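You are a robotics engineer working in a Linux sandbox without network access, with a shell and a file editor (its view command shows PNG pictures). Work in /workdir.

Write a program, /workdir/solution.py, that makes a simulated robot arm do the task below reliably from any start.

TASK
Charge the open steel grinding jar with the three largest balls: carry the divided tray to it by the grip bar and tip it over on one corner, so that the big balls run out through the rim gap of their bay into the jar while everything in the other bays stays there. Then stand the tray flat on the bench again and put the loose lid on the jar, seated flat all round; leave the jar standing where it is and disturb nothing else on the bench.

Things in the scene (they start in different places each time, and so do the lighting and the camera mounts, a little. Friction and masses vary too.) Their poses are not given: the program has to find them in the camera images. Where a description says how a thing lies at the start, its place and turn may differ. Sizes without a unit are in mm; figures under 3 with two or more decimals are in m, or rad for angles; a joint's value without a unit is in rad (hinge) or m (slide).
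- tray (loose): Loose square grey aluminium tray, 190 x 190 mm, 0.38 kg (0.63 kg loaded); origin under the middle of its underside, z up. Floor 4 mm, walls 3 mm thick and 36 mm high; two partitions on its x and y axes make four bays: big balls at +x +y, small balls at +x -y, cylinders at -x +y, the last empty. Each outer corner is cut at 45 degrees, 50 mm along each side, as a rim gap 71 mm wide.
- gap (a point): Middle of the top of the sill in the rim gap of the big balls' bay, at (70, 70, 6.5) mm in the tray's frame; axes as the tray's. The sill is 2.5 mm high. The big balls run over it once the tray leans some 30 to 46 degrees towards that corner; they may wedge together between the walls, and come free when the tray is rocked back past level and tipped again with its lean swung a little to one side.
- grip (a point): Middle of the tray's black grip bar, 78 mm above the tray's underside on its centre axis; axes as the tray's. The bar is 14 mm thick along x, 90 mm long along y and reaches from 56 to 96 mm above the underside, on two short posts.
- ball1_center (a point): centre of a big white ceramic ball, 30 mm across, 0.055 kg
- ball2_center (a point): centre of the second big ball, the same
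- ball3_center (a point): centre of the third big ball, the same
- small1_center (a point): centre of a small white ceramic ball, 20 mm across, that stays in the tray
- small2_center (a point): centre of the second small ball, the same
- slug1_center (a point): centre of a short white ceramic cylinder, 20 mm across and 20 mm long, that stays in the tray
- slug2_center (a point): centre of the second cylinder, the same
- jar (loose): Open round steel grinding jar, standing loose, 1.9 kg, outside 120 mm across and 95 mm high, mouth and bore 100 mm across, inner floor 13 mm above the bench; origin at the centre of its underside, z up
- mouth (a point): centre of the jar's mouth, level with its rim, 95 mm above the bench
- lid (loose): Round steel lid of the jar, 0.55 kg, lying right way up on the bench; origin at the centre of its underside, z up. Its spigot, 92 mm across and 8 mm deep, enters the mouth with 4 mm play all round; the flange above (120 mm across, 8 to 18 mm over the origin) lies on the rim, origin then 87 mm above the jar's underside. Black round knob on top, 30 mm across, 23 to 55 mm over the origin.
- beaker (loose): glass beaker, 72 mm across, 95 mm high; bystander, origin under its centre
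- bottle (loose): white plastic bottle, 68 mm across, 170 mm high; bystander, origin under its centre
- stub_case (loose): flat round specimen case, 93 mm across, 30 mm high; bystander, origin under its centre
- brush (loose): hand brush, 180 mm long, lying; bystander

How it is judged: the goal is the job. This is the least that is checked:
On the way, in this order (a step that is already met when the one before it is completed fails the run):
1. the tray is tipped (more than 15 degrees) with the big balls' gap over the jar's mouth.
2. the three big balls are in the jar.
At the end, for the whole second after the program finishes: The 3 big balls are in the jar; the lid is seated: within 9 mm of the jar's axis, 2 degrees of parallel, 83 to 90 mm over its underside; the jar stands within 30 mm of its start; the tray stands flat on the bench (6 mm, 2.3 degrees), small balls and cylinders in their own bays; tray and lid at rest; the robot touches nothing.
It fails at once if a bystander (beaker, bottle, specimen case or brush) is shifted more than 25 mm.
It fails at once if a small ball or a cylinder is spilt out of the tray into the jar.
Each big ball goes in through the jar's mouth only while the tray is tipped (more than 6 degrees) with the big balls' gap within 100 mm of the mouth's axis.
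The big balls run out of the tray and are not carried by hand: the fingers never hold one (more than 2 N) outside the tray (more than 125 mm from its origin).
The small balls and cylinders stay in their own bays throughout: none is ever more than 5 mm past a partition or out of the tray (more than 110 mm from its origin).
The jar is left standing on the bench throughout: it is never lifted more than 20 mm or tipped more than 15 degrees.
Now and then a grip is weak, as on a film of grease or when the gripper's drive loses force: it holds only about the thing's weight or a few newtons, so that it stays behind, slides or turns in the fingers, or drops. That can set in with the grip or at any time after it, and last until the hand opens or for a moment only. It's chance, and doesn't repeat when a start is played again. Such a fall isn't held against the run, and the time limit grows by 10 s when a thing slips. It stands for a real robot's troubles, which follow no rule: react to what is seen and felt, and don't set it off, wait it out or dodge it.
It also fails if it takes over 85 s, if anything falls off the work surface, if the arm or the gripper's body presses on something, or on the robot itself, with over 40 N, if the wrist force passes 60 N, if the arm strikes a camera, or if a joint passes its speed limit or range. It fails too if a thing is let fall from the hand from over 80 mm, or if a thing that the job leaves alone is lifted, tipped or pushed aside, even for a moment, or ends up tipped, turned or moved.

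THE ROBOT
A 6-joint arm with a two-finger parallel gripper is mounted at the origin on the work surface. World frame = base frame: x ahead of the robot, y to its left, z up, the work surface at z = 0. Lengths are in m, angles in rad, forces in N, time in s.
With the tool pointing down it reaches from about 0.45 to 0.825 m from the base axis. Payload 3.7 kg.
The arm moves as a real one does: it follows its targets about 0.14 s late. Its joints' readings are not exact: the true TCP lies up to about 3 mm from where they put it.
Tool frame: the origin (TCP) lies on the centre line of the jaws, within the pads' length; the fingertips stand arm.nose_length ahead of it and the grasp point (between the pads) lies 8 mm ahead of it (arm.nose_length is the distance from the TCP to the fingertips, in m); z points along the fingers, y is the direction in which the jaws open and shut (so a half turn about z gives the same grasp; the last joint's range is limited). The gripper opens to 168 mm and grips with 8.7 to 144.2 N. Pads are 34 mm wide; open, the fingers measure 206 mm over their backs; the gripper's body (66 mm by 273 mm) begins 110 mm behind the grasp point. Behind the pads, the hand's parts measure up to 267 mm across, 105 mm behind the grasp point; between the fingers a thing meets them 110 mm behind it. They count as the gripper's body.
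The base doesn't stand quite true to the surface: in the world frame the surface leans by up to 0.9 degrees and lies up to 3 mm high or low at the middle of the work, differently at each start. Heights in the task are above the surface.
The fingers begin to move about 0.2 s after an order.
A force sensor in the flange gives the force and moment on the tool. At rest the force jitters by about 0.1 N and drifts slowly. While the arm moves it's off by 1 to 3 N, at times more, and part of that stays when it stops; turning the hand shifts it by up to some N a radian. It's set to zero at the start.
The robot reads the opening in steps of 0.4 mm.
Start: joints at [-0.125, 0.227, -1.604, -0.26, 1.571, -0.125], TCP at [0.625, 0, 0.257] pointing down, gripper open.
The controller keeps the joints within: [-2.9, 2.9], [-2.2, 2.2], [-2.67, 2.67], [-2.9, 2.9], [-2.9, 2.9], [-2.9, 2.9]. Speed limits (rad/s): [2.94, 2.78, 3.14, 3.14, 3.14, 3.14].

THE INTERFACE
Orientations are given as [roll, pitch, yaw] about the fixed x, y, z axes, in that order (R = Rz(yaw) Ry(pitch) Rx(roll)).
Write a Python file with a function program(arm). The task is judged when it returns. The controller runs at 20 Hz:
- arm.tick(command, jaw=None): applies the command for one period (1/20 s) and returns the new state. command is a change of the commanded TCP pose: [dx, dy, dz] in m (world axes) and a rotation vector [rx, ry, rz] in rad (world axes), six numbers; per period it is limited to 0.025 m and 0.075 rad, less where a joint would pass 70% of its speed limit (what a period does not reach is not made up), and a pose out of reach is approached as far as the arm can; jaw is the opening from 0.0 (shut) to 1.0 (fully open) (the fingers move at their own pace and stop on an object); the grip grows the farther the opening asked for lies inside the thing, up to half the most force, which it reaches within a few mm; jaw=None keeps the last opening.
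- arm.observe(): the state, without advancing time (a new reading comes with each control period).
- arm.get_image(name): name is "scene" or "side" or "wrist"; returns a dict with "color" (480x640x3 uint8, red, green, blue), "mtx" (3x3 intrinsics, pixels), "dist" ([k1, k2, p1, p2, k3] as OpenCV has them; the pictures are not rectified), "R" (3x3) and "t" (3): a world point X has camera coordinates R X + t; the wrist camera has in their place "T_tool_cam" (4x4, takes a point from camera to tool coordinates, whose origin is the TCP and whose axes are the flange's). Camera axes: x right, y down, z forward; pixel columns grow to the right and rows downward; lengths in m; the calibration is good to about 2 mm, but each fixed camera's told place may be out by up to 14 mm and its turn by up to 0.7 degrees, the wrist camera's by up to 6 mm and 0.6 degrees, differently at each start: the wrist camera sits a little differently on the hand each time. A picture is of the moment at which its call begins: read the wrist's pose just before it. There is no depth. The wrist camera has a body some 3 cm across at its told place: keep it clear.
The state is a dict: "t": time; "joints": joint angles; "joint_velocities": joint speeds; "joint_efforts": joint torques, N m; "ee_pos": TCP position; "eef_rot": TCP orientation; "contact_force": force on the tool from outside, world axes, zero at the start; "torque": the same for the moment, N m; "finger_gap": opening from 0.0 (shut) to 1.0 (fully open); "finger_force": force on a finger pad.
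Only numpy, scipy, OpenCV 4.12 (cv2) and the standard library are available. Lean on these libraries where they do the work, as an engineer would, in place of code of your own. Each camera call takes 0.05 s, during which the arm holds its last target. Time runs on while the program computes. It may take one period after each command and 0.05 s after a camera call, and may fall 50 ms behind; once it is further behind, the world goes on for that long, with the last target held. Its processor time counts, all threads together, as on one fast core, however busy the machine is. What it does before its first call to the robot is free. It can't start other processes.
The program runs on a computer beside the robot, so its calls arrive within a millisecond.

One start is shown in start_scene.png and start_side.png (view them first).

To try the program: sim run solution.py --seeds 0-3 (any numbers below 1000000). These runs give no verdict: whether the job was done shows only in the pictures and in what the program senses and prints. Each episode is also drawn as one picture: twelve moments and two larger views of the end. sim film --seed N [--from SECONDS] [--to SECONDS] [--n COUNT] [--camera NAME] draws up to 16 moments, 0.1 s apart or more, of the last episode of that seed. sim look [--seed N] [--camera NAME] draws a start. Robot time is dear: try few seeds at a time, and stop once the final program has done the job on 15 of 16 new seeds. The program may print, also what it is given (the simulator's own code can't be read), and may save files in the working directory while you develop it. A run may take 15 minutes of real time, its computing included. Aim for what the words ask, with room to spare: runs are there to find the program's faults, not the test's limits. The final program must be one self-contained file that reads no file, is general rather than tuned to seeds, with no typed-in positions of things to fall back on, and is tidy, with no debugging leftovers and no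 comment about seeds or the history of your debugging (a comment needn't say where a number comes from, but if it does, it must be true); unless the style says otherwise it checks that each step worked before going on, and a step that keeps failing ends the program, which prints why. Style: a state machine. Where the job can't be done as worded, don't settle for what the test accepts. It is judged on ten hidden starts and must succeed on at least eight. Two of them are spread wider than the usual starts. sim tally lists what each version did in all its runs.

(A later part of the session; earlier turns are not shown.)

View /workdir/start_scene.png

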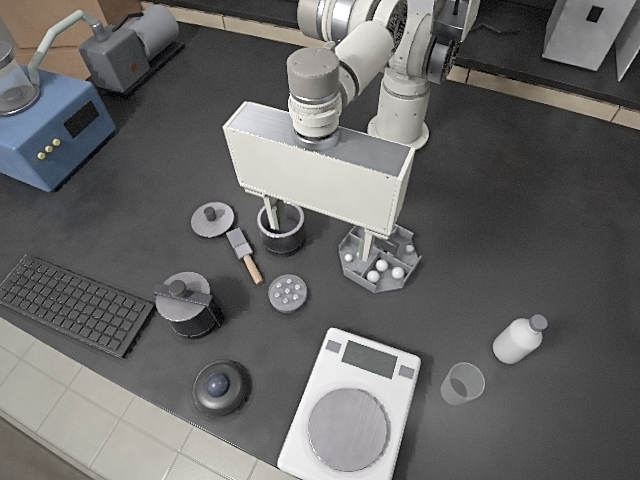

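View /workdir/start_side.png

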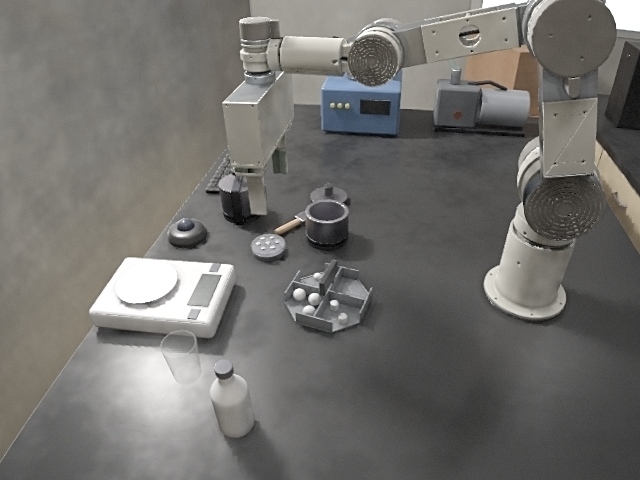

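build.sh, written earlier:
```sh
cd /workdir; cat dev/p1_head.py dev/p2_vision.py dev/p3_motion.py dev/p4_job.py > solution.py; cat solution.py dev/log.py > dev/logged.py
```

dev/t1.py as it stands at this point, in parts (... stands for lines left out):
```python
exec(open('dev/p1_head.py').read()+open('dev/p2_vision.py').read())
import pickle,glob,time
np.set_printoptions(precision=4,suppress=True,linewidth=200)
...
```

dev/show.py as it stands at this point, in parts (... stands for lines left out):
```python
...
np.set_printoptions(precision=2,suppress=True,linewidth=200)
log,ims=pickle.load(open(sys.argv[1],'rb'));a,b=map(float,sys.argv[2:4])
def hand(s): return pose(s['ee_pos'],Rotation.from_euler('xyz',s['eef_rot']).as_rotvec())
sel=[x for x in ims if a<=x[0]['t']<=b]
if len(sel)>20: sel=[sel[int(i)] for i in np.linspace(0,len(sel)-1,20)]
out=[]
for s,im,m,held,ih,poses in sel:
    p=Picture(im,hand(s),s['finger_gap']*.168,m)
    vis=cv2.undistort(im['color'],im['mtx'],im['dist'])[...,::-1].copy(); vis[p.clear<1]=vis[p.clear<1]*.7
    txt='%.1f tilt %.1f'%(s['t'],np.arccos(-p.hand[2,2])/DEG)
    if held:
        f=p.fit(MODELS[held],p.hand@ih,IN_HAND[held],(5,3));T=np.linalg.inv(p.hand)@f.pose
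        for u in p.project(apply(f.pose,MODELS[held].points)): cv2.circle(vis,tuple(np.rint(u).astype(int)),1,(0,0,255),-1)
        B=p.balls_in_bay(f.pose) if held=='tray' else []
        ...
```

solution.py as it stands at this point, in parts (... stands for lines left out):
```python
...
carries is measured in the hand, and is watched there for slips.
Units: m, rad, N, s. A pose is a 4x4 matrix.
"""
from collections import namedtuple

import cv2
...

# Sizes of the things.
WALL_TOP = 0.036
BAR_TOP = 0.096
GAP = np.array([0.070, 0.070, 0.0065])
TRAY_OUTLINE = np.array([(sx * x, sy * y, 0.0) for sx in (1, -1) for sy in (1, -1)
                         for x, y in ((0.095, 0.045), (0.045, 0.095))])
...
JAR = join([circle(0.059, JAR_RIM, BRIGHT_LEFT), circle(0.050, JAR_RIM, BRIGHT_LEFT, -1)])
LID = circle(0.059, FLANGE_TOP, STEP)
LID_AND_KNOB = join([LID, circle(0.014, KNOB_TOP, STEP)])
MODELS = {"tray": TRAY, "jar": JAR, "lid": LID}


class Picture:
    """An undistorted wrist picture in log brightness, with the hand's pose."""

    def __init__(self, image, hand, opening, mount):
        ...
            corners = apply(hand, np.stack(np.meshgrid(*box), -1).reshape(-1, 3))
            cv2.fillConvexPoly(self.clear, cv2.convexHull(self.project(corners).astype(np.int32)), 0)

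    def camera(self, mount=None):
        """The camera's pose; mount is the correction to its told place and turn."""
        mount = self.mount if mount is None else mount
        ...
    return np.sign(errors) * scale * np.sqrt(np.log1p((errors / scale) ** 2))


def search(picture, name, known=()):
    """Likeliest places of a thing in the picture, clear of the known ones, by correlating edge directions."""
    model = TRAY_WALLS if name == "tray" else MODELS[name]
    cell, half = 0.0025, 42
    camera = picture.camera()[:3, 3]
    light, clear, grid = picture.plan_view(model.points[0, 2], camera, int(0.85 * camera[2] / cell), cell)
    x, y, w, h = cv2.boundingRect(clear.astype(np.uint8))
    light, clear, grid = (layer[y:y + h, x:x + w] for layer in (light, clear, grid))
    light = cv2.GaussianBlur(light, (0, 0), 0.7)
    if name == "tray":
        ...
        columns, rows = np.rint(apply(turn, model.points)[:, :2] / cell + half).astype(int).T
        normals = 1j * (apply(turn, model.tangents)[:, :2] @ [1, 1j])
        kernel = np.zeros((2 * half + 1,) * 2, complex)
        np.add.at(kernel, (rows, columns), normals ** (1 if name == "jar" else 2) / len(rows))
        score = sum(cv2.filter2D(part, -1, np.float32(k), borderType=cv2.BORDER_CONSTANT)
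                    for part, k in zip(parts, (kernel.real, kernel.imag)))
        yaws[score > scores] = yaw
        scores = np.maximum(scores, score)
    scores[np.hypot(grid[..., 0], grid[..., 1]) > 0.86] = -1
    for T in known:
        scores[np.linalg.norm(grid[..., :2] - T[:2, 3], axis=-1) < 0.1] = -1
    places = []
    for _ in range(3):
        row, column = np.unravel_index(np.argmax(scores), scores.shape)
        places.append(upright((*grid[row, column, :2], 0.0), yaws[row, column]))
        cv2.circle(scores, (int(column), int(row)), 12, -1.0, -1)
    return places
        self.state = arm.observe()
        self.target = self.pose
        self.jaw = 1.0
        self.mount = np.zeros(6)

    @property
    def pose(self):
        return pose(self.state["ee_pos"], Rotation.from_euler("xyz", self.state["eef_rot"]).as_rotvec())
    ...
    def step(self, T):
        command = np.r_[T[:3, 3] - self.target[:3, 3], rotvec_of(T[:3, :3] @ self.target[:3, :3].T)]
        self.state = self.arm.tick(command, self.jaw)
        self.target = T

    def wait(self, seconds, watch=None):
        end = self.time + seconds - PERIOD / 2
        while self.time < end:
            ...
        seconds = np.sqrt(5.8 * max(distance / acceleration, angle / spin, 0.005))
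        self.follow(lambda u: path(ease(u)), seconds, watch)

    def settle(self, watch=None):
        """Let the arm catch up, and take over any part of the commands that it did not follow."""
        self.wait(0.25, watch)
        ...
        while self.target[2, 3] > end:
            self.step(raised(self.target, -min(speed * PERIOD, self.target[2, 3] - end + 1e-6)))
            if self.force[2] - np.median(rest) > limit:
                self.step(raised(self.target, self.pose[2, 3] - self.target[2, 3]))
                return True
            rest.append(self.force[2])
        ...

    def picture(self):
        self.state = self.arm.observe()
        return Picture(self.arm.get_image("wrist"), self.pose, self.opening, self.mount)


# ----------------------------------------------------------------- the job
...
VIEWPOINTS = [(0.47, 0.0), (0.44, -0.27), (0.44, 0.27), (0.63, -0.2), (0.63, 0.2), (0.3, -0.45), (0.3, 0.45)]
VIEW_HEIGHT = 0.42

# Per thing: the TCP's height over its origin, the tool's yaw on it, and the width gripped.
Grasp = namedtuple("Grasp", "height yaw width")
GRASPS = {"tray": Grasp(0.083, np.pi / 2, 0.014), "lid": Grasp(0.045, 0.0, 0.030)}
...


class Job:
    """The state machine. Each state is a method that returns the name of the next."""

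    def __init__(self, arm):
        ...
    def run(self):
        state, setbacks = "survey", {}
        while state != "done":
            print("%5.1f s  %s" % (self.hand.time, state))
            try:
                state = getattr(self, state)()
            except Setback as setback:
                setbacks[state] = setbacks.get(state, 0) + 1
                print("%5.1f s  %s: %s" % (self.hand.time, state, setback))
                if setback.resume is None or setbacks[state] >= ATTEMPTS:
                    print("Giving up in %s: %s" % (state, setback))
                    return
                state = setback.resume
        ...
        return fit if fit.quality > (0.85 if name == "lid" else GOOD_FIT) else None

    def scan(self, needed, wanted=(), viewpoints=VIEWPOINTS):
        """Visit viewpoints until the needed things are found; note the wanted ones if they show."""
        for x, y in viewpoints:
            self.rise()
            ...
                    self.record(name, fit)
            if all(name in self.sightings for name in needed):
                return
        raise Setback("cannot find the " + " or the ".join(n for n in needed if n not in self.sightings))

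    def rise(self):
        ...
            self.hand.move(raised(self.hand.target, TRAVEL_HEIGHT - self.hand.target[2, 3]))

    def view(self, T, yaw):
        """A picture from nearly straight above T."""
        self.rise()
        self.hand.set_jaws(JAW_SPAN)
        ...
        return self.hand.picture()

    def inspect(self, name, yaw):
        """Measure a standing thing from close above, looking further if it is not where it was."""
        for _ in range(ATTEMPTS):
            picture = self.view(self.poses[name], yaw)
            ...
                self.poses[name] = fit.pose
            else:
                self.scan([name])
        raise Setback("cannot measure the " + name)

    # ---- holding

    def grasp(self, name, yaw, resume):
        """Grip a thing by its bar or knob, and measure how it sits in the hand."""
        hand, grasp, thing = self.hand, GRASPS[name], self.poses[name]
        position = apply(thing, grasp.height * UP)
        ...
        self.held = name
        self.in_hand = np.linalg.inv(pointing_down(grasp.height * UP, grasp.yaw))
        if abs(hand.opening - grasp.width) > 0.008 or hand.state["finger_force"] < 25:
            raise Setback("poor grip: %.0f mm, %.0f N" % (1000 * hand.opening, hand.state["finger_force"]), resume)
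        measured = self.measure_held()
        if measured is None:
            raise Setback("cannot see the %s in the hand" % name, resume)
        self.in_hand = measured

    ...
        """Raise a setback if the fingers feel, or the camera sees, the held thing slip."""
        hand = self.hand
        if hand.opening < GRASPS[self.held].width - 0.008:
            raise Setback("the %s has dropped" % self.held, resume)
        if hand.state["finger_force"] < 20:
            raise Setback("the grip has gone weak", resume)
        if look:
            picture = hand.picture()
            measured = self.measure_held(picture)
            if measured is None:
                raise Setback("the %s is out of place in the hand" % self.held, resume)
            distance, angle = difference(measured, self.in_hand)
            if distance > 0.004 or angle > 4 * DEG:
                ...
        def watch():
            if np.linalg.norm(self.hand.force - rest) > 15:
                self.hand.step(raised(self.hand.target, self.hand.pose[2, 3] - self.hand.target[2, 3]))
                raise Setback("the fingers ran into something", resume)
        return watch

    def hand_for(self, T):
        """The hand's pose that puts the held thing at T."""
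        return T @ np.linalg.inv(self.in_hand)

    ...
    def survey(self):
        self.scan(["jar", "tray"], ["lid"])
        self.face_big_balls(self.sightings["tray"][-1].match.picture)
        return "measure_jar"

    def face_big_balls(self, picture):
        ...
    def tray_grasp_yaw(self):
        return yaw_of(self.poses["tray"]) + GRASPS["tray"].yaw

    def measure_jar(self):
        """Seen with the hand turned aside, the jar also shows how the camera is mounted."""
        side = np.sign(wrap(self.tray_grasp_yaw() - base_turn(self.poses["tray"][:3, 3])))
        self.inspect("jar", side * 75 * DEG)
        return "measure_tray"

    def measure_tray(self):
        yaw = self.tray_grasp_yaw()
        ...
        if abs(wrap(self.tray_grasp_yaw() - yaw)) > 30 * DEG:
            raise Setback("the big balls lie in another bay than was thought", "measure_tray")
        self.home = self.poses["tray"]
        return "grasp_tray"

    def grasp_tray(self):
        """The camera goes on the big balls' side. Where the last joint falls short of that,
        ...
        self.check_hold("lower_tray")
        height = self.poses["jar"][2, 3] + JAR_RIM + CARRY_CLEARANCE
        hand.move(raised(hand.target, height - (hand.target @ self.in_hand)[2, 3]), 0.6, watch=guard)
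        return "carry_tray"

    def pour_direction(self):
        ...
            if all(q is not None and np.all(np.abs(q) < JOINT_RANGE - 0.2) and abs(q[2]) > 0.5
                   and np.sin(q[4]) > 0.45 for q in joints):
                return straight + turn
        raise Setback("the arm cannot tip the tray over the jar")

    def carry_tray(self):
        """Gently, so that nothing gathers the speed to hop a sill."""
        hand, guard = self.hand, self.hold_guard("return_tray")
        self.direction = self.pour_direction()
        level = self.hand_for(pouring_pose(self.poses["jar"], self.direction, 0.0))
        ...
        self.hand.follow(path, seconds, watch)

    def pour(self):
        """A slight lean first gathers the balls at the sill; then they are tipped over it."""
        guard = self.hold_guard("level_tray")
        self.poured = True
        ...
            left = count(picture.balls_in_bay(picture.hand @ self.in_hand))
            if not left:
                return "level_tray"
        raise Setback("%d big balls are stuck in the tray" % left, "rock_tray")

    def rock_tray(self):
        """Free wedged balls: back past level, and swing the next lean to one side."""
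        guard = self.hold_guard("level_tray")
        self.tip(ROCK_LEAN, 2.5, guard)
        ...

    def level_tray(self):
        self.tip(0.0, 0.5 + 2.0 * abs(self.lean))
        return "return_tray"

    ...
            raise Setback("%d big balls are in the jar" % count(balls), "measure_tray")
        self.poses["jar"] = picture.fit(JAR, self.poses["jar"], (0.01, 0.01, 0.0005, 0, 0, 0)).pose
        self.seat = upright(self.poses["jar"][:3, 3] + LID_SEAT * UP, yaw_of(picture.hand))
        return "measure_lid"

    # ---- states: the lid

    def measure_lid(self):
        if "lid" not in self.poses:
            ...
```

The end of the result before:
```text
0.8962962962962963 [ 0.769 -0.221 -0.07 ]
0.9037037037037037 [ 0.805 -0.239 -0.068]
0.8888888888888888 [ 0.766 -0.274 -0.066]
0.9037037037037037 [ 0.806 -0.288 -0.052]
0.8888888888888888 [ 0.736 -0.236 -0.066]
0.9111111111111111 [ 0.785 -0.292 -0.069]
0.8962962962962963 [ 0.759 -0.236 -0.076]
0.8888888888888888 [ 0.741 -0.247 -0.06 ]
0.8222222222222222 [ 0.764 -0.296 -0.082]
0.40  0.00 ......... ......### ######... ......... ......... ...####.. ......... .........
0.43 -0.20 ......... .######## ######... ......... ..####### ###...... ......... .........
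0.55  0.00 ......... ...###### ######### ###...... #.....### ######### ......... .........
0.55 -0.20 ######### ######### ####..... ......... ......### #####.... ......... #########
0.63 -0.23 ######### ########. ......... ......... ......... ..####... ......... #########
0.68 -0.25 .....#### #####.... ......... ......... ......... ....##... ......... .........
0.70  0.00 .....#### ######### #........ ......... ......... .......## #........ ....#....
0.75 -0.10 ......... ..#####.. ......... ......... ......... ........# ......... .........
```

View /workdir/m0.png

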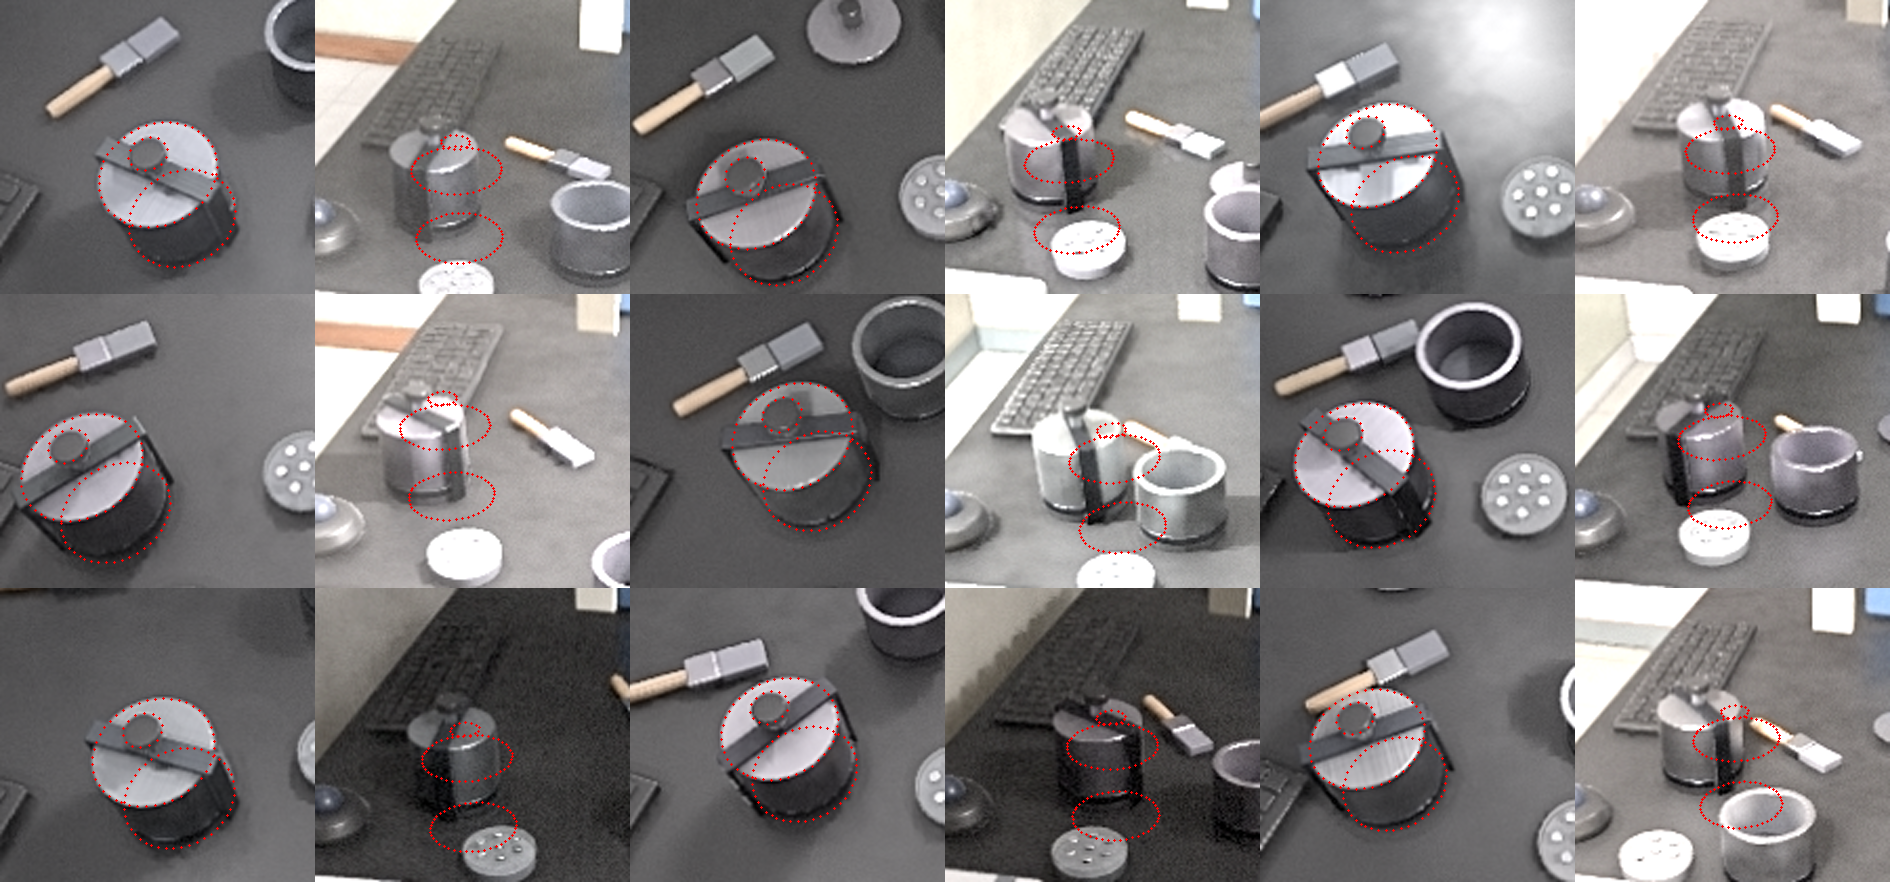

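```bash
cd /workdir; python3 - <<'E'
s=open('dev/p2_vision.py').read()
s=s.replace('''MODELS = {"tray": TRAY, "jar": JAR, "lid": LID}''','''CLOSED_JAR = circle(0.059, 0.112, BRIGHT_LEFT)
MODELS = {"tray": TRAY, "jar": JAR, "lid": LID, "closed jar": CLOSED_JAR}''')
a=s.index('    """An undistorted');b=s.index('    def camera(')
s=s[:a]+'''    """An undistorted picture in log brightness. A fixed camera has the world for its hand."""

    def __init__(self, image, told, hand=np.eye(4), mount=np.zeros(6)):
        self.K, self.told, self.hand, self.mount = image["mtx"], told, hand, mount
        grey = cv2.undistort(cv2.cvtColor(image["color"], cv2.COLOR_RGB2GRAY), self.K, image["dist"])
        self.light = np.log(grey.astype(np.float32) + 20)
        self.clear = np.zeros(grey.shape, np.float32)
        self.clear[6:-6, 6:-6] = 1

    def mask_gripper(self, opening):
        """Ignore the part of a wrist picture that the gripper's body and fingers hide."""
        y = opening / 2
        boxes = [((-0.1, 0.035), (-0.15, 0.15), (-0.12, -0.101))]
        boxes += [((-0.021, 0.021), (s * (y - 0.006), s * (y + 0.024)), (-0.1, 0.022)) for s in (1, -1)]
        for box in boxes:
            corners = apply(self.hand, np.stack(np.meshgrid(*box), -1).reshape(-1, 3))
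            cv2.fillConvexPoly(self.clear, cv2.convexHull(self.project(corners).astype(np.int32)), 0)

'''+s[b:]
s=s.replace("def search(picture, name, known=()):","def search(picture, name, known=(), base=0.0, centre=None):")
s=s.replace('''    """Likeliest places of a thing in the picture, clear of the known ones, by correlating edge directions."""''',
'''    """The likeliest poses of a thing that stands at height base, clear of the known poses.

    The directions of its level edges are correlated with a plan view around centre."""''')
s=s.replace('''    camera = picture.camera()[:3, 3]
    light, clear, grid = picture.plan_view(model.points[0, 2], camera, int(0.85 * camera[2] / cell), cell)
''','''    camera = picture.camera()[:3, 3]
    centre, extent = (camera, 0.85 * camera[2]) if centre is None else (centre, 0.4)
    light, clear, grid = picture.plan_view(base + model.points[0, 2], centre, int(extent / cell), cell)
''')
s=s.replace('normals ** (1 if name == "jar" else 2)','normals ** (1 if model.kinds[0] == BRIGHT_LEFT else 2)')
s=s.replace('upright((*grid[row, column, :2], 0.0)','upright((*grid[row, column, :2], base)')
s=s.replace("    scores[np.hypot(grid[..., 0], grid[..., 1]) > 0.86] = -1\n","")
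open('dev/p2_vision.py','w').write(s)

s=open('dev/p3_motion.py').read()
s=s.replace('''        return Picture(self.arm.get_image("wrist"), self.pose, self.opening, self.mount)
''','''        image = self.arm.get_image("wrist")
        picture = Picture(image, image["T_tool_cam"], self.pose, self.mount)
        picture.mask_gripper(self.opening)
        return picture

    def scene_picture(self):
        image = self.arm.get_image("scene")
        return Picture(image, np.linalg.inv(pose(image["t"], rotvec_of(image["R"]))))
''')
s=s.replace("        self.mount = np.zeros(6)\n","        self.mount = np.zeros(6)\n        self.recent_forces = deque(maxlen=8)\n")
s=s.replace("        self.target = T\n","        self.target = T\n        self.recent_forces.append(self.force)\n")
s=s.replace('''    def wait(self''','''    def halt(self):
        """Take back what the arm has not followed yet."""
        self.step(self.pose)

    def bumped(self):
        """The sensor's offset drifts with the hand's turn, so only a sudden change counts."""
        return np.linalg.norm(self.force - self.recent_forces[0]) > 18

    def wait(self''')
s=s.replace("self.step(raised(self.target, self.pose[2, 3] - self.target[2, 3]))","self.halt()")
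open('dev/p3_motion.py','w').write(s)
s=open('dev/p1_head.py').read()
s=s.replace("import namedtuple","import deque, namedtuple").replace("BAR_TOP = 0.096\n","")
open('dev/p1_head.py','w').write(s)
for f in ('dev/show.py',):
    s=open(f).read()
    s=s.replace("p=Picture(im,hand(s),s['finger_gap']*.168,m)","p=Picture(im,im['T_tool_cam'],hand(s),m);p.mask_gripper(s['finger_gap']*.168)").replace("if a<=x[0]['t']<=b","if a<=x[0]['t']<=b and 'T_tool_cam' in x[1]").replace("IN_HAND[held]","GRASPS[held].slip")
    open(f,'w').write(s)
E
cat > dev/p4_job.py <<'E'
# ----------------------------------------------------------------- the job

TRAVEL_HEIGHT = 0.225     # of the TCP: the fingers pass over the bottle
CARRY_CLEARANCE = 0.025   # of a carried thing over the jar's rim
POUR_CLEARANCE = 0.012    # of the tray's lowest corner over the rim
POUR_SETBACK = 0.020      # of the gap before the jar's axis: the balls fly forward
POUR_LEAN = 50 * DEG
ROCKS = np.array([(-4, 12), (-7, -12), (-9, 16)]) * DEG   # lean back, and swing of the next lean
GENTLY = (0.12, 0.7)      # m/s^2, rad/s^2: no ball gathers the speed to hop a sill
BALL_SCORE = 0.72
GOOD_FIT = 0.7
ATTEMPTS = 4
REACH = 0.85
# Viewpoints that between them cover the arm's reach.
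VIEWPOINTS = [(0.47, 0.0), (0.44, -0.27), (0.44, 0.27), (0.63, -0.2), (0.63, 0.2), (0.3, -0.45), (0.3, 0.45)]
VIEW_HEIGHT = 0.42
# Height to keep over the clamped second jar, against the distance from its axis.
KEEP_OFF = ((0.04, 0.06, 0.09, 0.12), (0.175, 0.138, 0.138, 0.09))

# Per thing: the TCP's height over its origin, the tool's yaw on it, the width
# gripped, the thing's axis that the pads press along, and its freedom to slip.
Grasp = namedtuple("Grasp", "height yaw width axis slip")
GRASPS = {"tray": Grasp(0.083, np.pi / 2, 0.014, np.array([1, 0, 0]), (0, 0.01, 0.01, 0.1, 0, 0)),
          "lid": Grasp(0.045, 0.0, 0.030, np.array([0, 1, 0]), (0.01, 0, 0.01, 0, 0.03, 0))}
ANY_WAY = (0.01, 0.01, 0.01, 0.1, 0.1, 0.05)
UNDERSIDE = np.concatenate([TRAY_OUTLINE * k for k in (0.5, 1.0)]
                           + [(a + TRAY_OUTLINE) / 2 for a in TRAY_OUTLINE])


def standing(name):
    """The freedom of a thing that stands flat."""
    return 0.01, 0.01, 0.006, 0, 0, 0.05 * (name == "tray")


def count(balls):
    return sum(score > BALL_SCORE for score, _ in balls)


def lean_of(T):
    return np.arccos(min(1.0, T[2, 2]))


def flat_distance(A, B):
    return np.linalg.norm(A[:2, 3] - B[:2, 3])


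class Job:
    """The state machine. Each state is a method that returns the name of the next."""

    def __init__(self, arm):
        self.hand = Hand(arm)
        self.poses = {}         # where each thing was last seen or left
        self.sightings = {}     # its fits since it last moved
        self.earlier = []       # sightings of things that have moved since
        self.homes = {}         # free places on the bench where tray and lid stood
        self.obstacles = []     # poses of things taller than the jar, near it
        self.held = None        # name of the thing in the hand
        self.in_hand = None     # its pose in the tool frame
        self.last_look = 0.0
        self.direction = self.lean = self.swing = 0.0
        self.rocks = 0
        self.charged = False    # the tray's bay has been seen empty over the jar
        self.jar_picture = None

    def run(self):
        """Step through the states. After a failure, only put down what is held."""
        state, setbacks, failure = "survey", Counter(), None
        while state != "done" and not (failure and not self.held):
            print("%5.1f s  %s" % (self.hand.time, state))
            try:
                state = getattr(self, state)()
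            except Setback as setback:
                print("%5.1f s    %s" % (self.hand.time, setback))
                setbacks[state] += 1
                if failure:
                    break
                if setback.resume and setbacks[state] < ATTEMPTS:
                    state = setback.resume
                else:
                    failure = "%s: %s" % (state, setback)
                    state = "return_tray" if self.held == "tray" else "return_lid"
        print("Giving up in " + failure if failure else
              "Done: three big balls are in the jar, the tray stands flat and the lid is seated.")

    # ---- seeing

    def record(self, name, fit):
        """Add a sighting, and refine the camera's mounting and the poses with it."""
        self.sightings.setdefault(name, []).append(fit)
        self.hand.mount, poses = calibrate(list(self.sightings.values()) + self.earlier, self.hand.mount)
        self.poses.update(zip(self.sightings, poses))
        fit.match.picture.mount = self.hand.mount

    def forget(self, name):
        """The thing moves: its sightings go on serving the calibration only."""
        fits = self.sightings.pop(name, [])
        if len(fits) > 1:
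            self.earlier.append(fits)

    def detect(self, picture, name):
        """The fit of a thing standing on the bench anywhere in the picture, or None."""
        others = [T for other, T in self.poses.items() if other != name and (other == "jar" or name == "lid")]
        fits = [picture.fit(MODELS[name], T, standing(name)) for T in search(picture, name, others)]
        fits = [fit for fit in fits if np.hypot(*fit.pose[:2, 3]) < REACH and abs(fit.pose[2, 3]) < 0.025
                and fit.quality > (0.85 if name == "lid" else GOOD_FIT)]
        return max(fits, key=lambda fit: fit.quality, default=None)

    def scan(self, needed, wanted=(), viewpoints=VIEWPOINTS):
        """Visit viewpoints until the needed things are found; note the wanted ones if they show."""
        for x, y in viewpoints:
            picture = self.look_from((x, y, VIEW_HEIGHT), 0.5 * np.arctan2(y, x))
            for name in (*needed, *wanted):
                if name not in self.sightings and (fit := self.detect(picture, name)):
                    self.record(name, fit)
            if all(name in self.sightings for name in needed):
                return
        raise Setback("cannot find the " + " or the ".join(n for n in needed if n not in self.sightings))

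    def look_from(self, position, yaw):
        hand = self.hand
        hand.rise(TRAVEL_HEIGHT)
        hand.set_jaws(JAW_SPAN)
        hand.move(pointing_down(position, reachable_yaw(position, yaw)))
        hand.settle()
        return hand.picture()

    def view(self, T, yaw):
        """A picture from nearly straight above T."""
        position = T[:3, 3] - 0.06 * heading(yaw) - 0.019 * heading(yaw + np.pi / 2)
        radius = np.hypot(*position[:2])
        position[:2] *= np.clip(radius, 0.41, 0.8) / radius
        position[2] = TRAVEL_HEIGHT
        return self.look_from(position, yaw)

    def inspect(self, name, yaw):
        """Measure a standing thing from close above, looking further if it is not where it was."""
        for _ in range(ATTEMPTS):
            picture = self.view(self.poses[name], yaw)
            fit = picture.fit(MODELS[name], self.poses[name], standing(name), (14, 6, 3))
            if fit.quality > GOOD_FIT:
                self.record(name, fit)
                return picture
            self.forget(name)
            if fit := self.detect(picture, name):
                self.poses[name] = fit.pose
            else:
                self.scan([name])
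        raise Setback("cannot measure the " + name)

    def find_obstacles(self):
        """Look for the clamped second jar in the scene camera, whose error the open jar shows."""
        picture, jar = self.hand.scene_picture(), self.poses["jar"]
        flat = (0.02, 0.02, 0, 0, 0, 0)
        seen = picture.fit(JAR, jar, flat, (12, 6, 3))
        error = pose(jar[:3, 3] - seen.pose[:3, 3]) if seen.quality > GOOD_FIT else np.eye(4)
        fits = [picture.fit(CLOSED_JAR, T, flat) for T in search(picture, "closed jar", [jar], centre=jar[:3, 3])]
        best = max(fits, key=lambda fit: fit.quality)
        self.obstacles = [error @ best.pose] if best.quality > 0.6 else []

    def face_big_balls(self, picture):
        """The walls fix the tray's yaw to a quarter turn, and the big balls tell which."""
        turns = [upright((0, 0, 0), k * np.pi / 2) for k in range(4)]
        turn = max(turns, key=lambda turn: sum(
            score ** 4 for score, _ in picture.balls_in_bay(self.poses["tray"] @ turn)))
        self.poses["tray"] = self.poses["tray"] @ turn
        self.sightings["tray"] = [
            Fit(fit.pose @ turn, fit.quality, fit.match._replace(points=apply(turn.T, fit.match.points)))
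            for fit in self.sightings["tray"]]

    # ---- holding

    def grasp(self, name, yaw):
        """Grip a thing by its bar or knob, and measure how it sits in the hand."""
        hand, grasp = self.hand, GRASPS[name]
        position = apply(self.poses[name], grasp.height * UP)
        goal = pointing_down(position, reachable_yaw(position, yaw))
        hand.set_jaws(grasp.width + 0.04)
        hand.move(raised(goal, TRAVEL_HEIGHT - position[2]), 1.0)
        hand.wait(0.2)

        def watch():
            if hand.bumped():
                hand.halt()
                self.forget(name)
                raise Setback("the fingers ran into something", "check_" + name)
        hand.move(raised(goal, 0.03), 0.8, watch=watch)
        hand.move(goal, 0.3, watch=watch)
        hand.settle(watch)
        for opening in np.linspace(grasp.width + 0.02, grasp.width - 0.012, 16):
            hand.set_jaws(opening)
            hand.wait(PERIOD)
        for _ in range(15):
            hand.wait(PERIOD)
            if hand.state["finger_force"] > 50:
                break
        hand.wait(0.15)
        self.forget(name)
        self.held = name
        self.in_hand = np.linalg.inv(pointing_down(grasp.height * UP, grasp.yaw))
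        if abs(hand.opening - grasp.width) > 0.008 or hand.state["finger_force"] < 25:
            raise Setback("poor grip: %.0f mm, %.0f N" % (1000 * hand.opening, hand.state["finger_force"]), "let_go")
        picture = hand.picture()
        fit = picture.fit(MODELS[name], picture.hand @ self.in_hand, standing(name), (20, 10, 5, 3))
        if fit.quality < 0.6:
            raise Setback("cannot see the %s in the hand" % name, "let_go")
        self.in_hand = np.linalg.inv(picture.hand) @ fit.pose

    def held_pose(self):
        return self.hand.target @ self.in_hand

    def hand_for(self, T):
        """The hand's pose that puts the held thing at T."""
        return T @ np.linalg.inv(self.in_hand)

    def measure_held(self, picture):
        """The held thing's pose in the tool frame, or None. It may have slid, or swung about the pads."""
        grasp, model = GRASPS[self.held], MODELS[self.held]
        fit = picture.fit(model, picture.hand @ self.in_hand, grasp.slip, (5, 3))
        if fit.quality < 0.65:
            pivot = grasp.height * UP
            guesses = [picture.hand @ self.in_hand @ pose(pivot, swing * DEG * grasp.axis) @ pose(-pivot - slide * UP)
                       for swing in range(-36, 37, 4) for slide in (0, 0.01, 0.02)]
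            guesses.sort(key=lambda T: -picture.match(model, T, 4)[1])
            fits = [picture.fit(model, T, grasp.slip, (12, 6, 3)) for T in [fit.pose] + guesses[:3]]
            fit = max(fits, key=lambda other: other.quality)
        return np.linalg.inv(picture.hand) @ fit.pose if fit.quality > 0.45 else None

    def slip(self, picture):
        """What the picture shows to be wrong with the hold, if anything. Follows a slip in in_hand."""
        self.last_look = self.hand.time
        measured = self.measure_held(picture)
        if measured is None:
            return "the %s is out of place in the hand" % self.held
        pivot = pose(GRASPS[self.held].height * UP)
        distance, angle = difference(measured @ pivot, self.in_hand @ pivot)
        if distance > 0.005 or angle > 4 * DEG:
            self.in_hand = measured
            return "the %s slipped by %.0f mm, %.0f deg" % (self.held, 1000 * distance, angle / DEG)
        return None

    def check_not_dropped(self):
        if self.hand.opening < GRASPS[self.held].width - 0.008:
            raise Setback("the %s has dropped" % self.held, "let_go")

    def guard(self, resume, interval=0.35):
        """A watch for moves with a thing in the hand. It feels every period and looks now and then."""
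        hand = self.hand

        def watch():
            self.check_not_dropped()
            if hand.bumped():
                hand.halt()
                raise Setback("the %s ran into something" % self.held, resume)
            if hand.state["finger_force"] < 20:
                raise Setback("the grip has gone weak", resume)
            if hand.time - self.last_look > interval and (trouble := self.slip(hand.picture())):
                raise Setback(trouble, resume)
        return watch

    def lift_for(self, T, clearance):
        """How far the held thing must rise from T to clear the jar's rim and the obstacles."""
        points = apply(T, UNDERSIDE * (1.0 if self.held == "tray" else 0.6))
        floor = self.poses["jar"][2, 3] + JAR_RIM + clearance
        for obstacle in self.obstacles:
            floor = np.maximum(floor, np.interp(np.linalg.norm(points[:, :2] - obstacle[:2, 3], axis=1), *KEEP_OFF))
        return np.max(floor - points[:, 2])

    def carry_over(self, goal, pace, watch):
        """Lift the held thing clear of all on the way, and bring it over goal in goal's attitude."""
        hand, start = self.hand, self.held_pose()
        way = [upright((x, y, 0)) for x, y in np.linspace(start[:2, 3], goal[:2, 3], 12)]
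        height = max(self.lift_for(T, CARRY_CLEARANCE) for T in way)
        if height > start[2, 3] + 0.005:
            hand.move(raised(hand.target, height - start[2, 3]), 0.4, watch=watch)
        hand.move(self.hand_for(raised(goal, height - goal[2, 3])), *pace, watch)

    def test_lift(self):
        """Raise the thing a little and make sure that it comes along."""
        hand = self.hand
        hand.move(raised(hand.target, 0.015), 0.2)
        hand.settle()
        self.guard("set_down", interval=0)()

    def stand_on(self, goal):
        """Lower the held thing, already over goal, until it is felt to stand."""
        hand = self.hand
        for height in (0.03, 0.012):
            if self.held_pose()[2, 3] > goal[2, 3] + height + 0.005:
                hand.move(self.hand_for(raised(goal, height)), 0.4, 0.7, self.check_not_dropped)
                hand.settle(self.check_not_dropped)
                if trouble := self.slip(hand.picture()):
                    print("%5.1f s    %s" % (hand.time, trouble))
        hand.lower(self.held_pose()[2, 3] - goal[2, 3] + 0.012, 0.012, 3.5)

    # ---- states: either thing

    def set_down(self):
        """Put the held thing down where it is."""
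        self.stand_on(self.poses[self.held])
        return "let_go"

    def let_go(self):
        hand, name = self.hand, self.held
        left = self.held_pose()
        self.poses[name] = upright((*left[:2, 3], self.poses[name][2, 3]), yaw_of(left))
        width = max(hand.opening, GRASPS[name].width) + 0.04
        hand.set_jaws(width)
        for _ in range(30):
            hand.wait(PERIOD)
            if hand.opening > width - 0.01:
                break
        else:
            raise Setback("the fingers do not open", "let_go")
        self.held = None
        hand.rise(TRAVEL_HEIGHT)
        return "check_" + name

    # ---- states: the tray

    def survey(self):
        self.scan(["jar", "tray"], ["lid"])
        self.face_big_balls(self.sightings["tray"][-1].match.picture)
        self.find_obstacles()
        return "measure_jar"

    def tray_grasp_yaw(self):
        """The camera goes on the big balls' side, to watch them."""
        return yaw_of(self.poses["tray"]) + GRASPS["tray"].yaw

    def measure_jar(self):
        """Seen with the hand turned aside, the jar also shows how the camera is mounted."""
        side = np.sign(wrap(self.tray_grasp_yaw() - base_turn(self.poses["tray"][:3, 3])))
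        self.inspect("jar", side * 75 * DEG)
        return "measure_tray"

    def measure_tray(self):
        yaw = self.tray_grasp_yaw()
        picture = self.inspect("tray", yaw)
        self.face_big_balls(picture)
        if not count(picture.balls_in_bay(self.poses["tray"])):
            raise Setback("no big ball is to be seen in the tray", "measure_tray")
        if abs(wrap(self.tray_grasp_yaw() - yaw)) > 30 * DEG:
            raise Setback("the big balls lie in another bay than it seemed", "measure_tray")
        self.homes.setdefault("tray", self.poses["tray"])
        return "grasp_tray"

    def grasp_tray(self):
        """Where the last joint falls short of the yaw, by 20 degrees at most, the jaws turn the tray into line."""
        self.grasp("tray", self.tray_grasp_yaw())
        self.test_lift()
        return "return_tray" if self.charged else "carry_tray"

    def pouring_pose(self, direction, lean, swing=0.0):
        """The tray with its gap over the mouth, facing direction and leaning towards direction + swing."""
        T = pose(rotvec=lean * heading(direction + swing + np.pi / 2)) @ upright((0, 0, 0), direction - np.pi / 4)
        T = pose(self.poses["jar"][:3, 3] - POUR_SETBACK * heading(direction) - apply(T, GAP)) @ T
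        return raised(T, self.lift_for(T, POUR_CLEARANCE))

    def pour_direction(self):
        """Pour across the arm's reach, from the tray's side of the jar and clear of obstacles if that can be done."""
        options = []
        for side in (-1, 1):
            for turn in np.arange(-40, 41, 5) * DEG:
                direction = bearing(self.poses["jar"][:3, 3]) + side * np.pi / 2 + turn
                joints = [joints_for(self.hand_for(self.pouring_pose(direction, lean, swing)))
                          for lean in (ROCKS[-1, 0], POUR_LEAN) for swing in (ROCKS[:, 1].min(), ROCKS[:, 1].max())]
                if all(q is not None and np.all(np.abs(q) < JOINT_RANGE - 0.12) and abs(q[2]) > 0.3
                       and np.sin(q[4]) > 0.35 for q in joints):
                    level, tipped = (self.pouring_pose(direction, lean) for lean in (0.0, 30 * DEG))
                    cost = (flat_distance(level, self.held_pose()) + 0.15 * abs(turn)
                            + 3 * level[2, 3] + 15 * apply(tipped, GAP)[2])
                    options.append((cost, direction))
        if not options:
            raise Setback("the arm cannot tip the tray over the jar")
        return min(options)[1]

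    def carry_tray(self):
        self.direction, self.lean, self.swing = self.pour_direction(), 0.0, 0.0
        level, guard = self.pouring_pose(self.direction, 0.0), self.guard("return_tray")
        self.carry_over(level, GENTLY, guard)
        self.hand.move(self.hand_for(level), 0.2, watch=guard)
        return "pour"

    def tip(self, lean, seconds):
        start = self.lean

        def path(u):
            between_leans = start + (lean - start) * (3 - 2 * u) * u * u
            return self.hand_for(self.pouring_pose(self.direction, between_leans, self.swing))
        self.hand.follow(path, seconds, self.guard("right_tray"))
        self.lean = lean

    def pour(self):
        """A slight lean first gathers the balls at the sill; then they are tipped over it."""
        self.tip(3 * DEG, 1.8)
        self.tip(POUR_LEAN, 3.3)
        for _ in range(4):
            self.hand.wait(0.25, self.guard("right_tray"))
            picture = self.hand.picture()
            left = count(picture.balls_in_bay(picture.hand @ self.in_hand))
            if not left:
                self.charged = True
                self.tip(0.0, 2.2)
                return "return_tray"
        raise Setback("%d big balls are stuck in the tray" % left, "rock_tray")

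    def rock_tray(self):
        """Free wedged balls: back past level, and swing the next lean to one side."""
        back, swing = ROCKS[self.rocks % len(ROCKS)]
        self.rocks += 1
        self.tip(0.0, 1.8)
        self.swing = 0.0
        self.tip(back, 1.2)
        self.tip(0.0, 1.0)
        self.swing = swing
        return "pour"

    def right_tray(self):
        """After trouble over the jar: level the tray at once, however it now hangs, and raise it."""
        level = raised(self.pouring_pose(self.direction, 0.0), CARRY_CLEARANCE)
        self.hand.move(self.hand_for(level), 0.6, 2.0, self.check_not_dropped)
        self.hand.settle(self.check_not_dropped)
        self.slip(self.hand.picture())
        return "return_tray"

    def return_tray(self):
        """Back to its place, at the handiest of the four yaws that cover the same patch of bench."""
        def wrist_turn(T):
            return wrap(yaw_of(T) - base_turn(T[:3, 3]))
        places = [self.homes["tray"] @ upright((0, 0, 0), k * np.pi / 2) for k in range(4)]
        self.poses["tray"] = min((T for T in places if abs(wrist_turn(self.hand_for(T))) < WRIST_TURN),
                                 key=lambda T: abs(wrist_turn(self.hand_for(T)) - wrist_turn(self.hand.target)))
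        self.carry_over(self.poses["tray"], GENTLY, self.check_not_dropped)
        return "set_down"

    def check_tray(self):
        """See how the tray stands, and whether big balls are left in it."""
        expected = self.poses["tray"]
        picture = self.view(expected, yaw_of(self.hand.target))
        fit = picture.fit(TRAY, expected, ANY_WAY, (14, 6, 3))
        if fit.quality < GOOD_FIT:
            self.forget("tray")
            picture = self.inspect("tray", yaw_of(self.hand.target))
            quarters = np.rint(wrap(yaw_of(expected) - yaw_of(self.poses["tray"])) / (np.pi / 2))
            fit = picture.fit(TRAY, self.poses["tray"] @ upright((0, 0, 0), quarters * np.pi / 2), ANY_WAY)
            self.forget("tray")
        self.poses["tray"] = upright(fit.pose[:3, 3], yaw_of(fit.pose))
        self.charged = not count(picture.balls_in_bay(fit.pose))
        if not self.charged:
            return "measure_tray"
        if lean_of(fit.pose) > 2.5 * DEG or fit.pose[2, 3] > self.homes["tray"][2, 3] + 0.008:
            raise Setback("the tray does not stand flat", "grasp_tray")
        return "check_jar"

    def check_jar(self):
        """Count the balls; a further look from elsewhere gets round glare."""
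        for turn in np.array([0, 60, -60]) * DEG:
            self.jar_picture = self.inspect("jar", base_turn(self.poses["jar"][:3, 3]) + turn)
            found = count(self.jar_picture.balls_in_jar(self.poses["jar"]))
            if found == 3:
                return "measure_lid"
        raise Setback("only %d big balls are in the jar, and none is in the tray" % found)

    # ---- states: the lid

    def seat(self):
        """The seated lid's pose. It comes from the last picture of the jar alone, taken at the
        yaw at which the lid goes on, so that the camera's error is the same for jar and lid."""
        self.jar_picture.mount = self.hand.mount
        jar = self.jar_picture.fit(JAR, self.poses["jar"], (0.01, 0.01, 0, 0, 0, 0)).pose
        return upright(jar[:3, 3] + LID_SEAT * UP, yaw_of(self.jar_picture.hand))

    def measure_lid(self):
        if "lid" not in self.poses:
            self.scan(["lid"], viewpoints=VIEWPOINTS[1:] + VIEWPOINTS[:1])
        self.inspect("lid", base_turn(self.poses["lid"][:3, 3]))
        self.homes["lid"] = self.poses["lid"]
        return "grasp_lid"

    def grasp_lid(self):
        """Near an obstacle, the gripper's long body is turned across the way to it."""
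        lid = self.poses["lid"]
        yaw = base_turn(lid[:3, 3])
        for obstacle in self.obstacles:
            if flat_distance(obstacle, lid) < 0.22:
                yaw += wrap(2 * (bearing(obstacle[:3, 3] - lid[:3, 3]) - yaw)) / 2
        self.grasp("lid", yaw)
        self.poses["lid"] = upright(lid[:3, 3], yaw_of(self.hand.target))
        self.test_lift()
        return "carry_lid"

    def carry_lid(self):
        self.carry_over(self.seat(), (0.7, 3.0), self.guard("return_lid"))
        self.poses["lid"] = self.seat()
        return "set_down"

    def return_lid(self):
        """Put a slipping lid down on the nearer of its place on the bench and the jar."""
        lid = self.held_pose()
        self.poses["lid"] = min(upright(self.homes["lid"][:3, 3], yaw_of(lid)), self.seat(),
                                key=lambda T: flat_distance(T, lid))
        if flat_distance(self.poses["lid"], lid) > 0.005:
            self.carry_over(self.poses["lid"], (0.7, 3.0), self.check_not_dropped)
        return "set_down"

    def check_lid(self):
        """See whether the lid is seated, lies askew on the jar, or is elsewhere."""
        seat = self.seat()
        if flat_distance(self.poses["lid"], seat) > 0.11:
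            return "measure_lid"
        picture = self.view(seat, yaw_of(seat))
        guesses = [seat] + search(picture, "lid", base=seat[2, 3] + 0.005)
        fits = [picture.fit(LID_AND_KNOB, T, (*ANY_WAY[:5], 0), (12, 6, 3)) for T in guesses]
        fits = [fit for fit in fits if fit.quality > 0.85 and flat_distance(fit.pose, seat) < 0.07
                and abs(fit.pose[2, 3] - seat[2, 3]) < 0.025]
        if not fits:
            self.poses.pop("lid")
            raise Setback("the lid is not on the jar", "check_jar")
        lid = self.poses["lid"] = fits[0].pose
        offset, height = flat_distance(lid, seat), lid[2, 3] - seat[2, 3]
        report = "%.1f mm off the axis, %.1f mm high, leaning %.1f deg" % (
            1000 * offset, 1000 * height, lean_of(lid) / DEG)
        if offset > 0.0055 or height > 0.006 or lean_of(lid) > 2.5 * DEG:
            raise Setback("the lid is not seated: " + report, "grasp_lid")
        print("%5.1f s    the lid is %s" % (self.hand.time, report))
        return "done"


def program(arm):
    Job(arm).run()
E
python3 - <<'E'
s=open('/workdir/dev/p1_head.py').read().replace("import deque,","import Counter, deque,");open('/workdir/dev/p1_head.py','w').write(s)
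s=open('/workdir/dev/p3_motion.py').read()
s=s.replace('''    def settle(self''','''    def rise(self, height):
        if self.target[2, 3] < height - 0.01:
            self.move(raised(self.target, height - self.target[2, 3]))

    def settle(self''');open('/workdir/dev/p3_motion.py','w').write(s)
E
sh dev/build.sh; cat > dev/t4.py <<'E'
exec(open('solution.py').read())
import pickle,glob,time
np.set_printoptions(precision=3,suppress=True,linewidth=200)
def hand(s): return pose(s['ee_pos'],Rotation.from_euler('xyz',s['eef_rot']).as_rotvec())
for f in sorted(glob.glob('data/s_*')):
    d=pickle.load(open(f,'rb'))
    class A:
        def observe(s): return d[1][1]
        def get_image(s,n): return d[1][2] if n=='wrist' else d[2][2]
    j=Job(A());p=j.hand.picture()
    for n in ('jar','tray','lid'):
        if x:=j.detect(p,n): j.record(n,x)
    j.find_obstacles();j.held='tray';j.in_hand=np.linalg.inv(pointing_down(.083*UP,np.pi/2));j.hand.target=j.hand_for(j.poses['tray'])
    t=time.process_time();dr=j.pour_direction();t=time.process_time()-t
    print({k:v[:2,3] for k,v in j.poses.items()},[o[:3,3] for o in j.obstacles],round(dr/DEG),np.array([apply(j.pouring_pose(dr,l*DEG),GAP)[2]-j.poses['jar'][2,3] for l in (0,15,30,45)]),round(t,2))
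E
python3 dev/t4.py
```

```text
{'jar': array([ 0.544, -0.14 ]), 'tray': array([0.451, 0.27 ]), 'lid': array([ 0.433, -0.427])} [array([ 0.783, -0.194,  0.   ])] -104 [0.114 0.113 0.113 0.112] 0.02
{'jar': array([ 0.502, -0.079]), 'tray': array([0.408, 0.295]), 'lid': array([ 0.54 , -0.269])} [array([ 0.81, -0.21,  0.  ])] -99 [0.114 0.113 0.113 0.112] 0.02
{'jar': array([ 0.442, -0.034]), 'tray': array([0.41 , 0.252])} [array([ 0.766, -0.238,  0.   ])] -94 [0.114 0.113 0.113 0.112] 0.02
{'jar': array([ 0.474, -0.003]), 'tray': array([0.524, 0.277]), 'lid': array([ 0.429, -0.443])} [array([ 0.833, -0.255,  0.   ])] -90 [0.114 0.113 0.113 0.112] 0.02
{'jar': array([ 0.61 , -0.165]), 'tray': array([0.578, 0.157]), 'lid': array([ 0.448, -0.371])} [array([ 0.762, -0.212,  0.   ])] -100 [0.114 0.113 0.113 0.112] 0.02
{'jar': array([ 0.627, -0.226]), 'tray': array([0.516, 0.155]), 'lid': array([ 0.516, -0.439])} [array([ 0.801, -0.251,  0.   ])] -110 [0.145 0.128 0.113 0.112] 0.02
{'jar': array([ 0.443, -0.141]), 'tray': array([0.448, 0.227]), 'lid': array([ 0.455, -0.388])} [array([ 0.766, -0.2  ,  0.   ])] -108 [0.113 0.113 0.113 0.112] 0.02
{'jar': array([ 0.521, -0.192]), 'tray': array([0.496, 0.267]), 'lid': array([ 0.432, -0.414])} [array([ 0.751, -0.22 ,  0.   ])] -110 [0.114 0.113 0.113 0.112] 0.02
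{'jar': array([ 0.621, -0.063]), 'tray': array([0.462, 0.176]), 'lid': array([ 0.495, -0.454])} [array([ 0.78, -0.27,  0.  ])] -96 [0.114 0.113 0.113 0.112] 0.02
```

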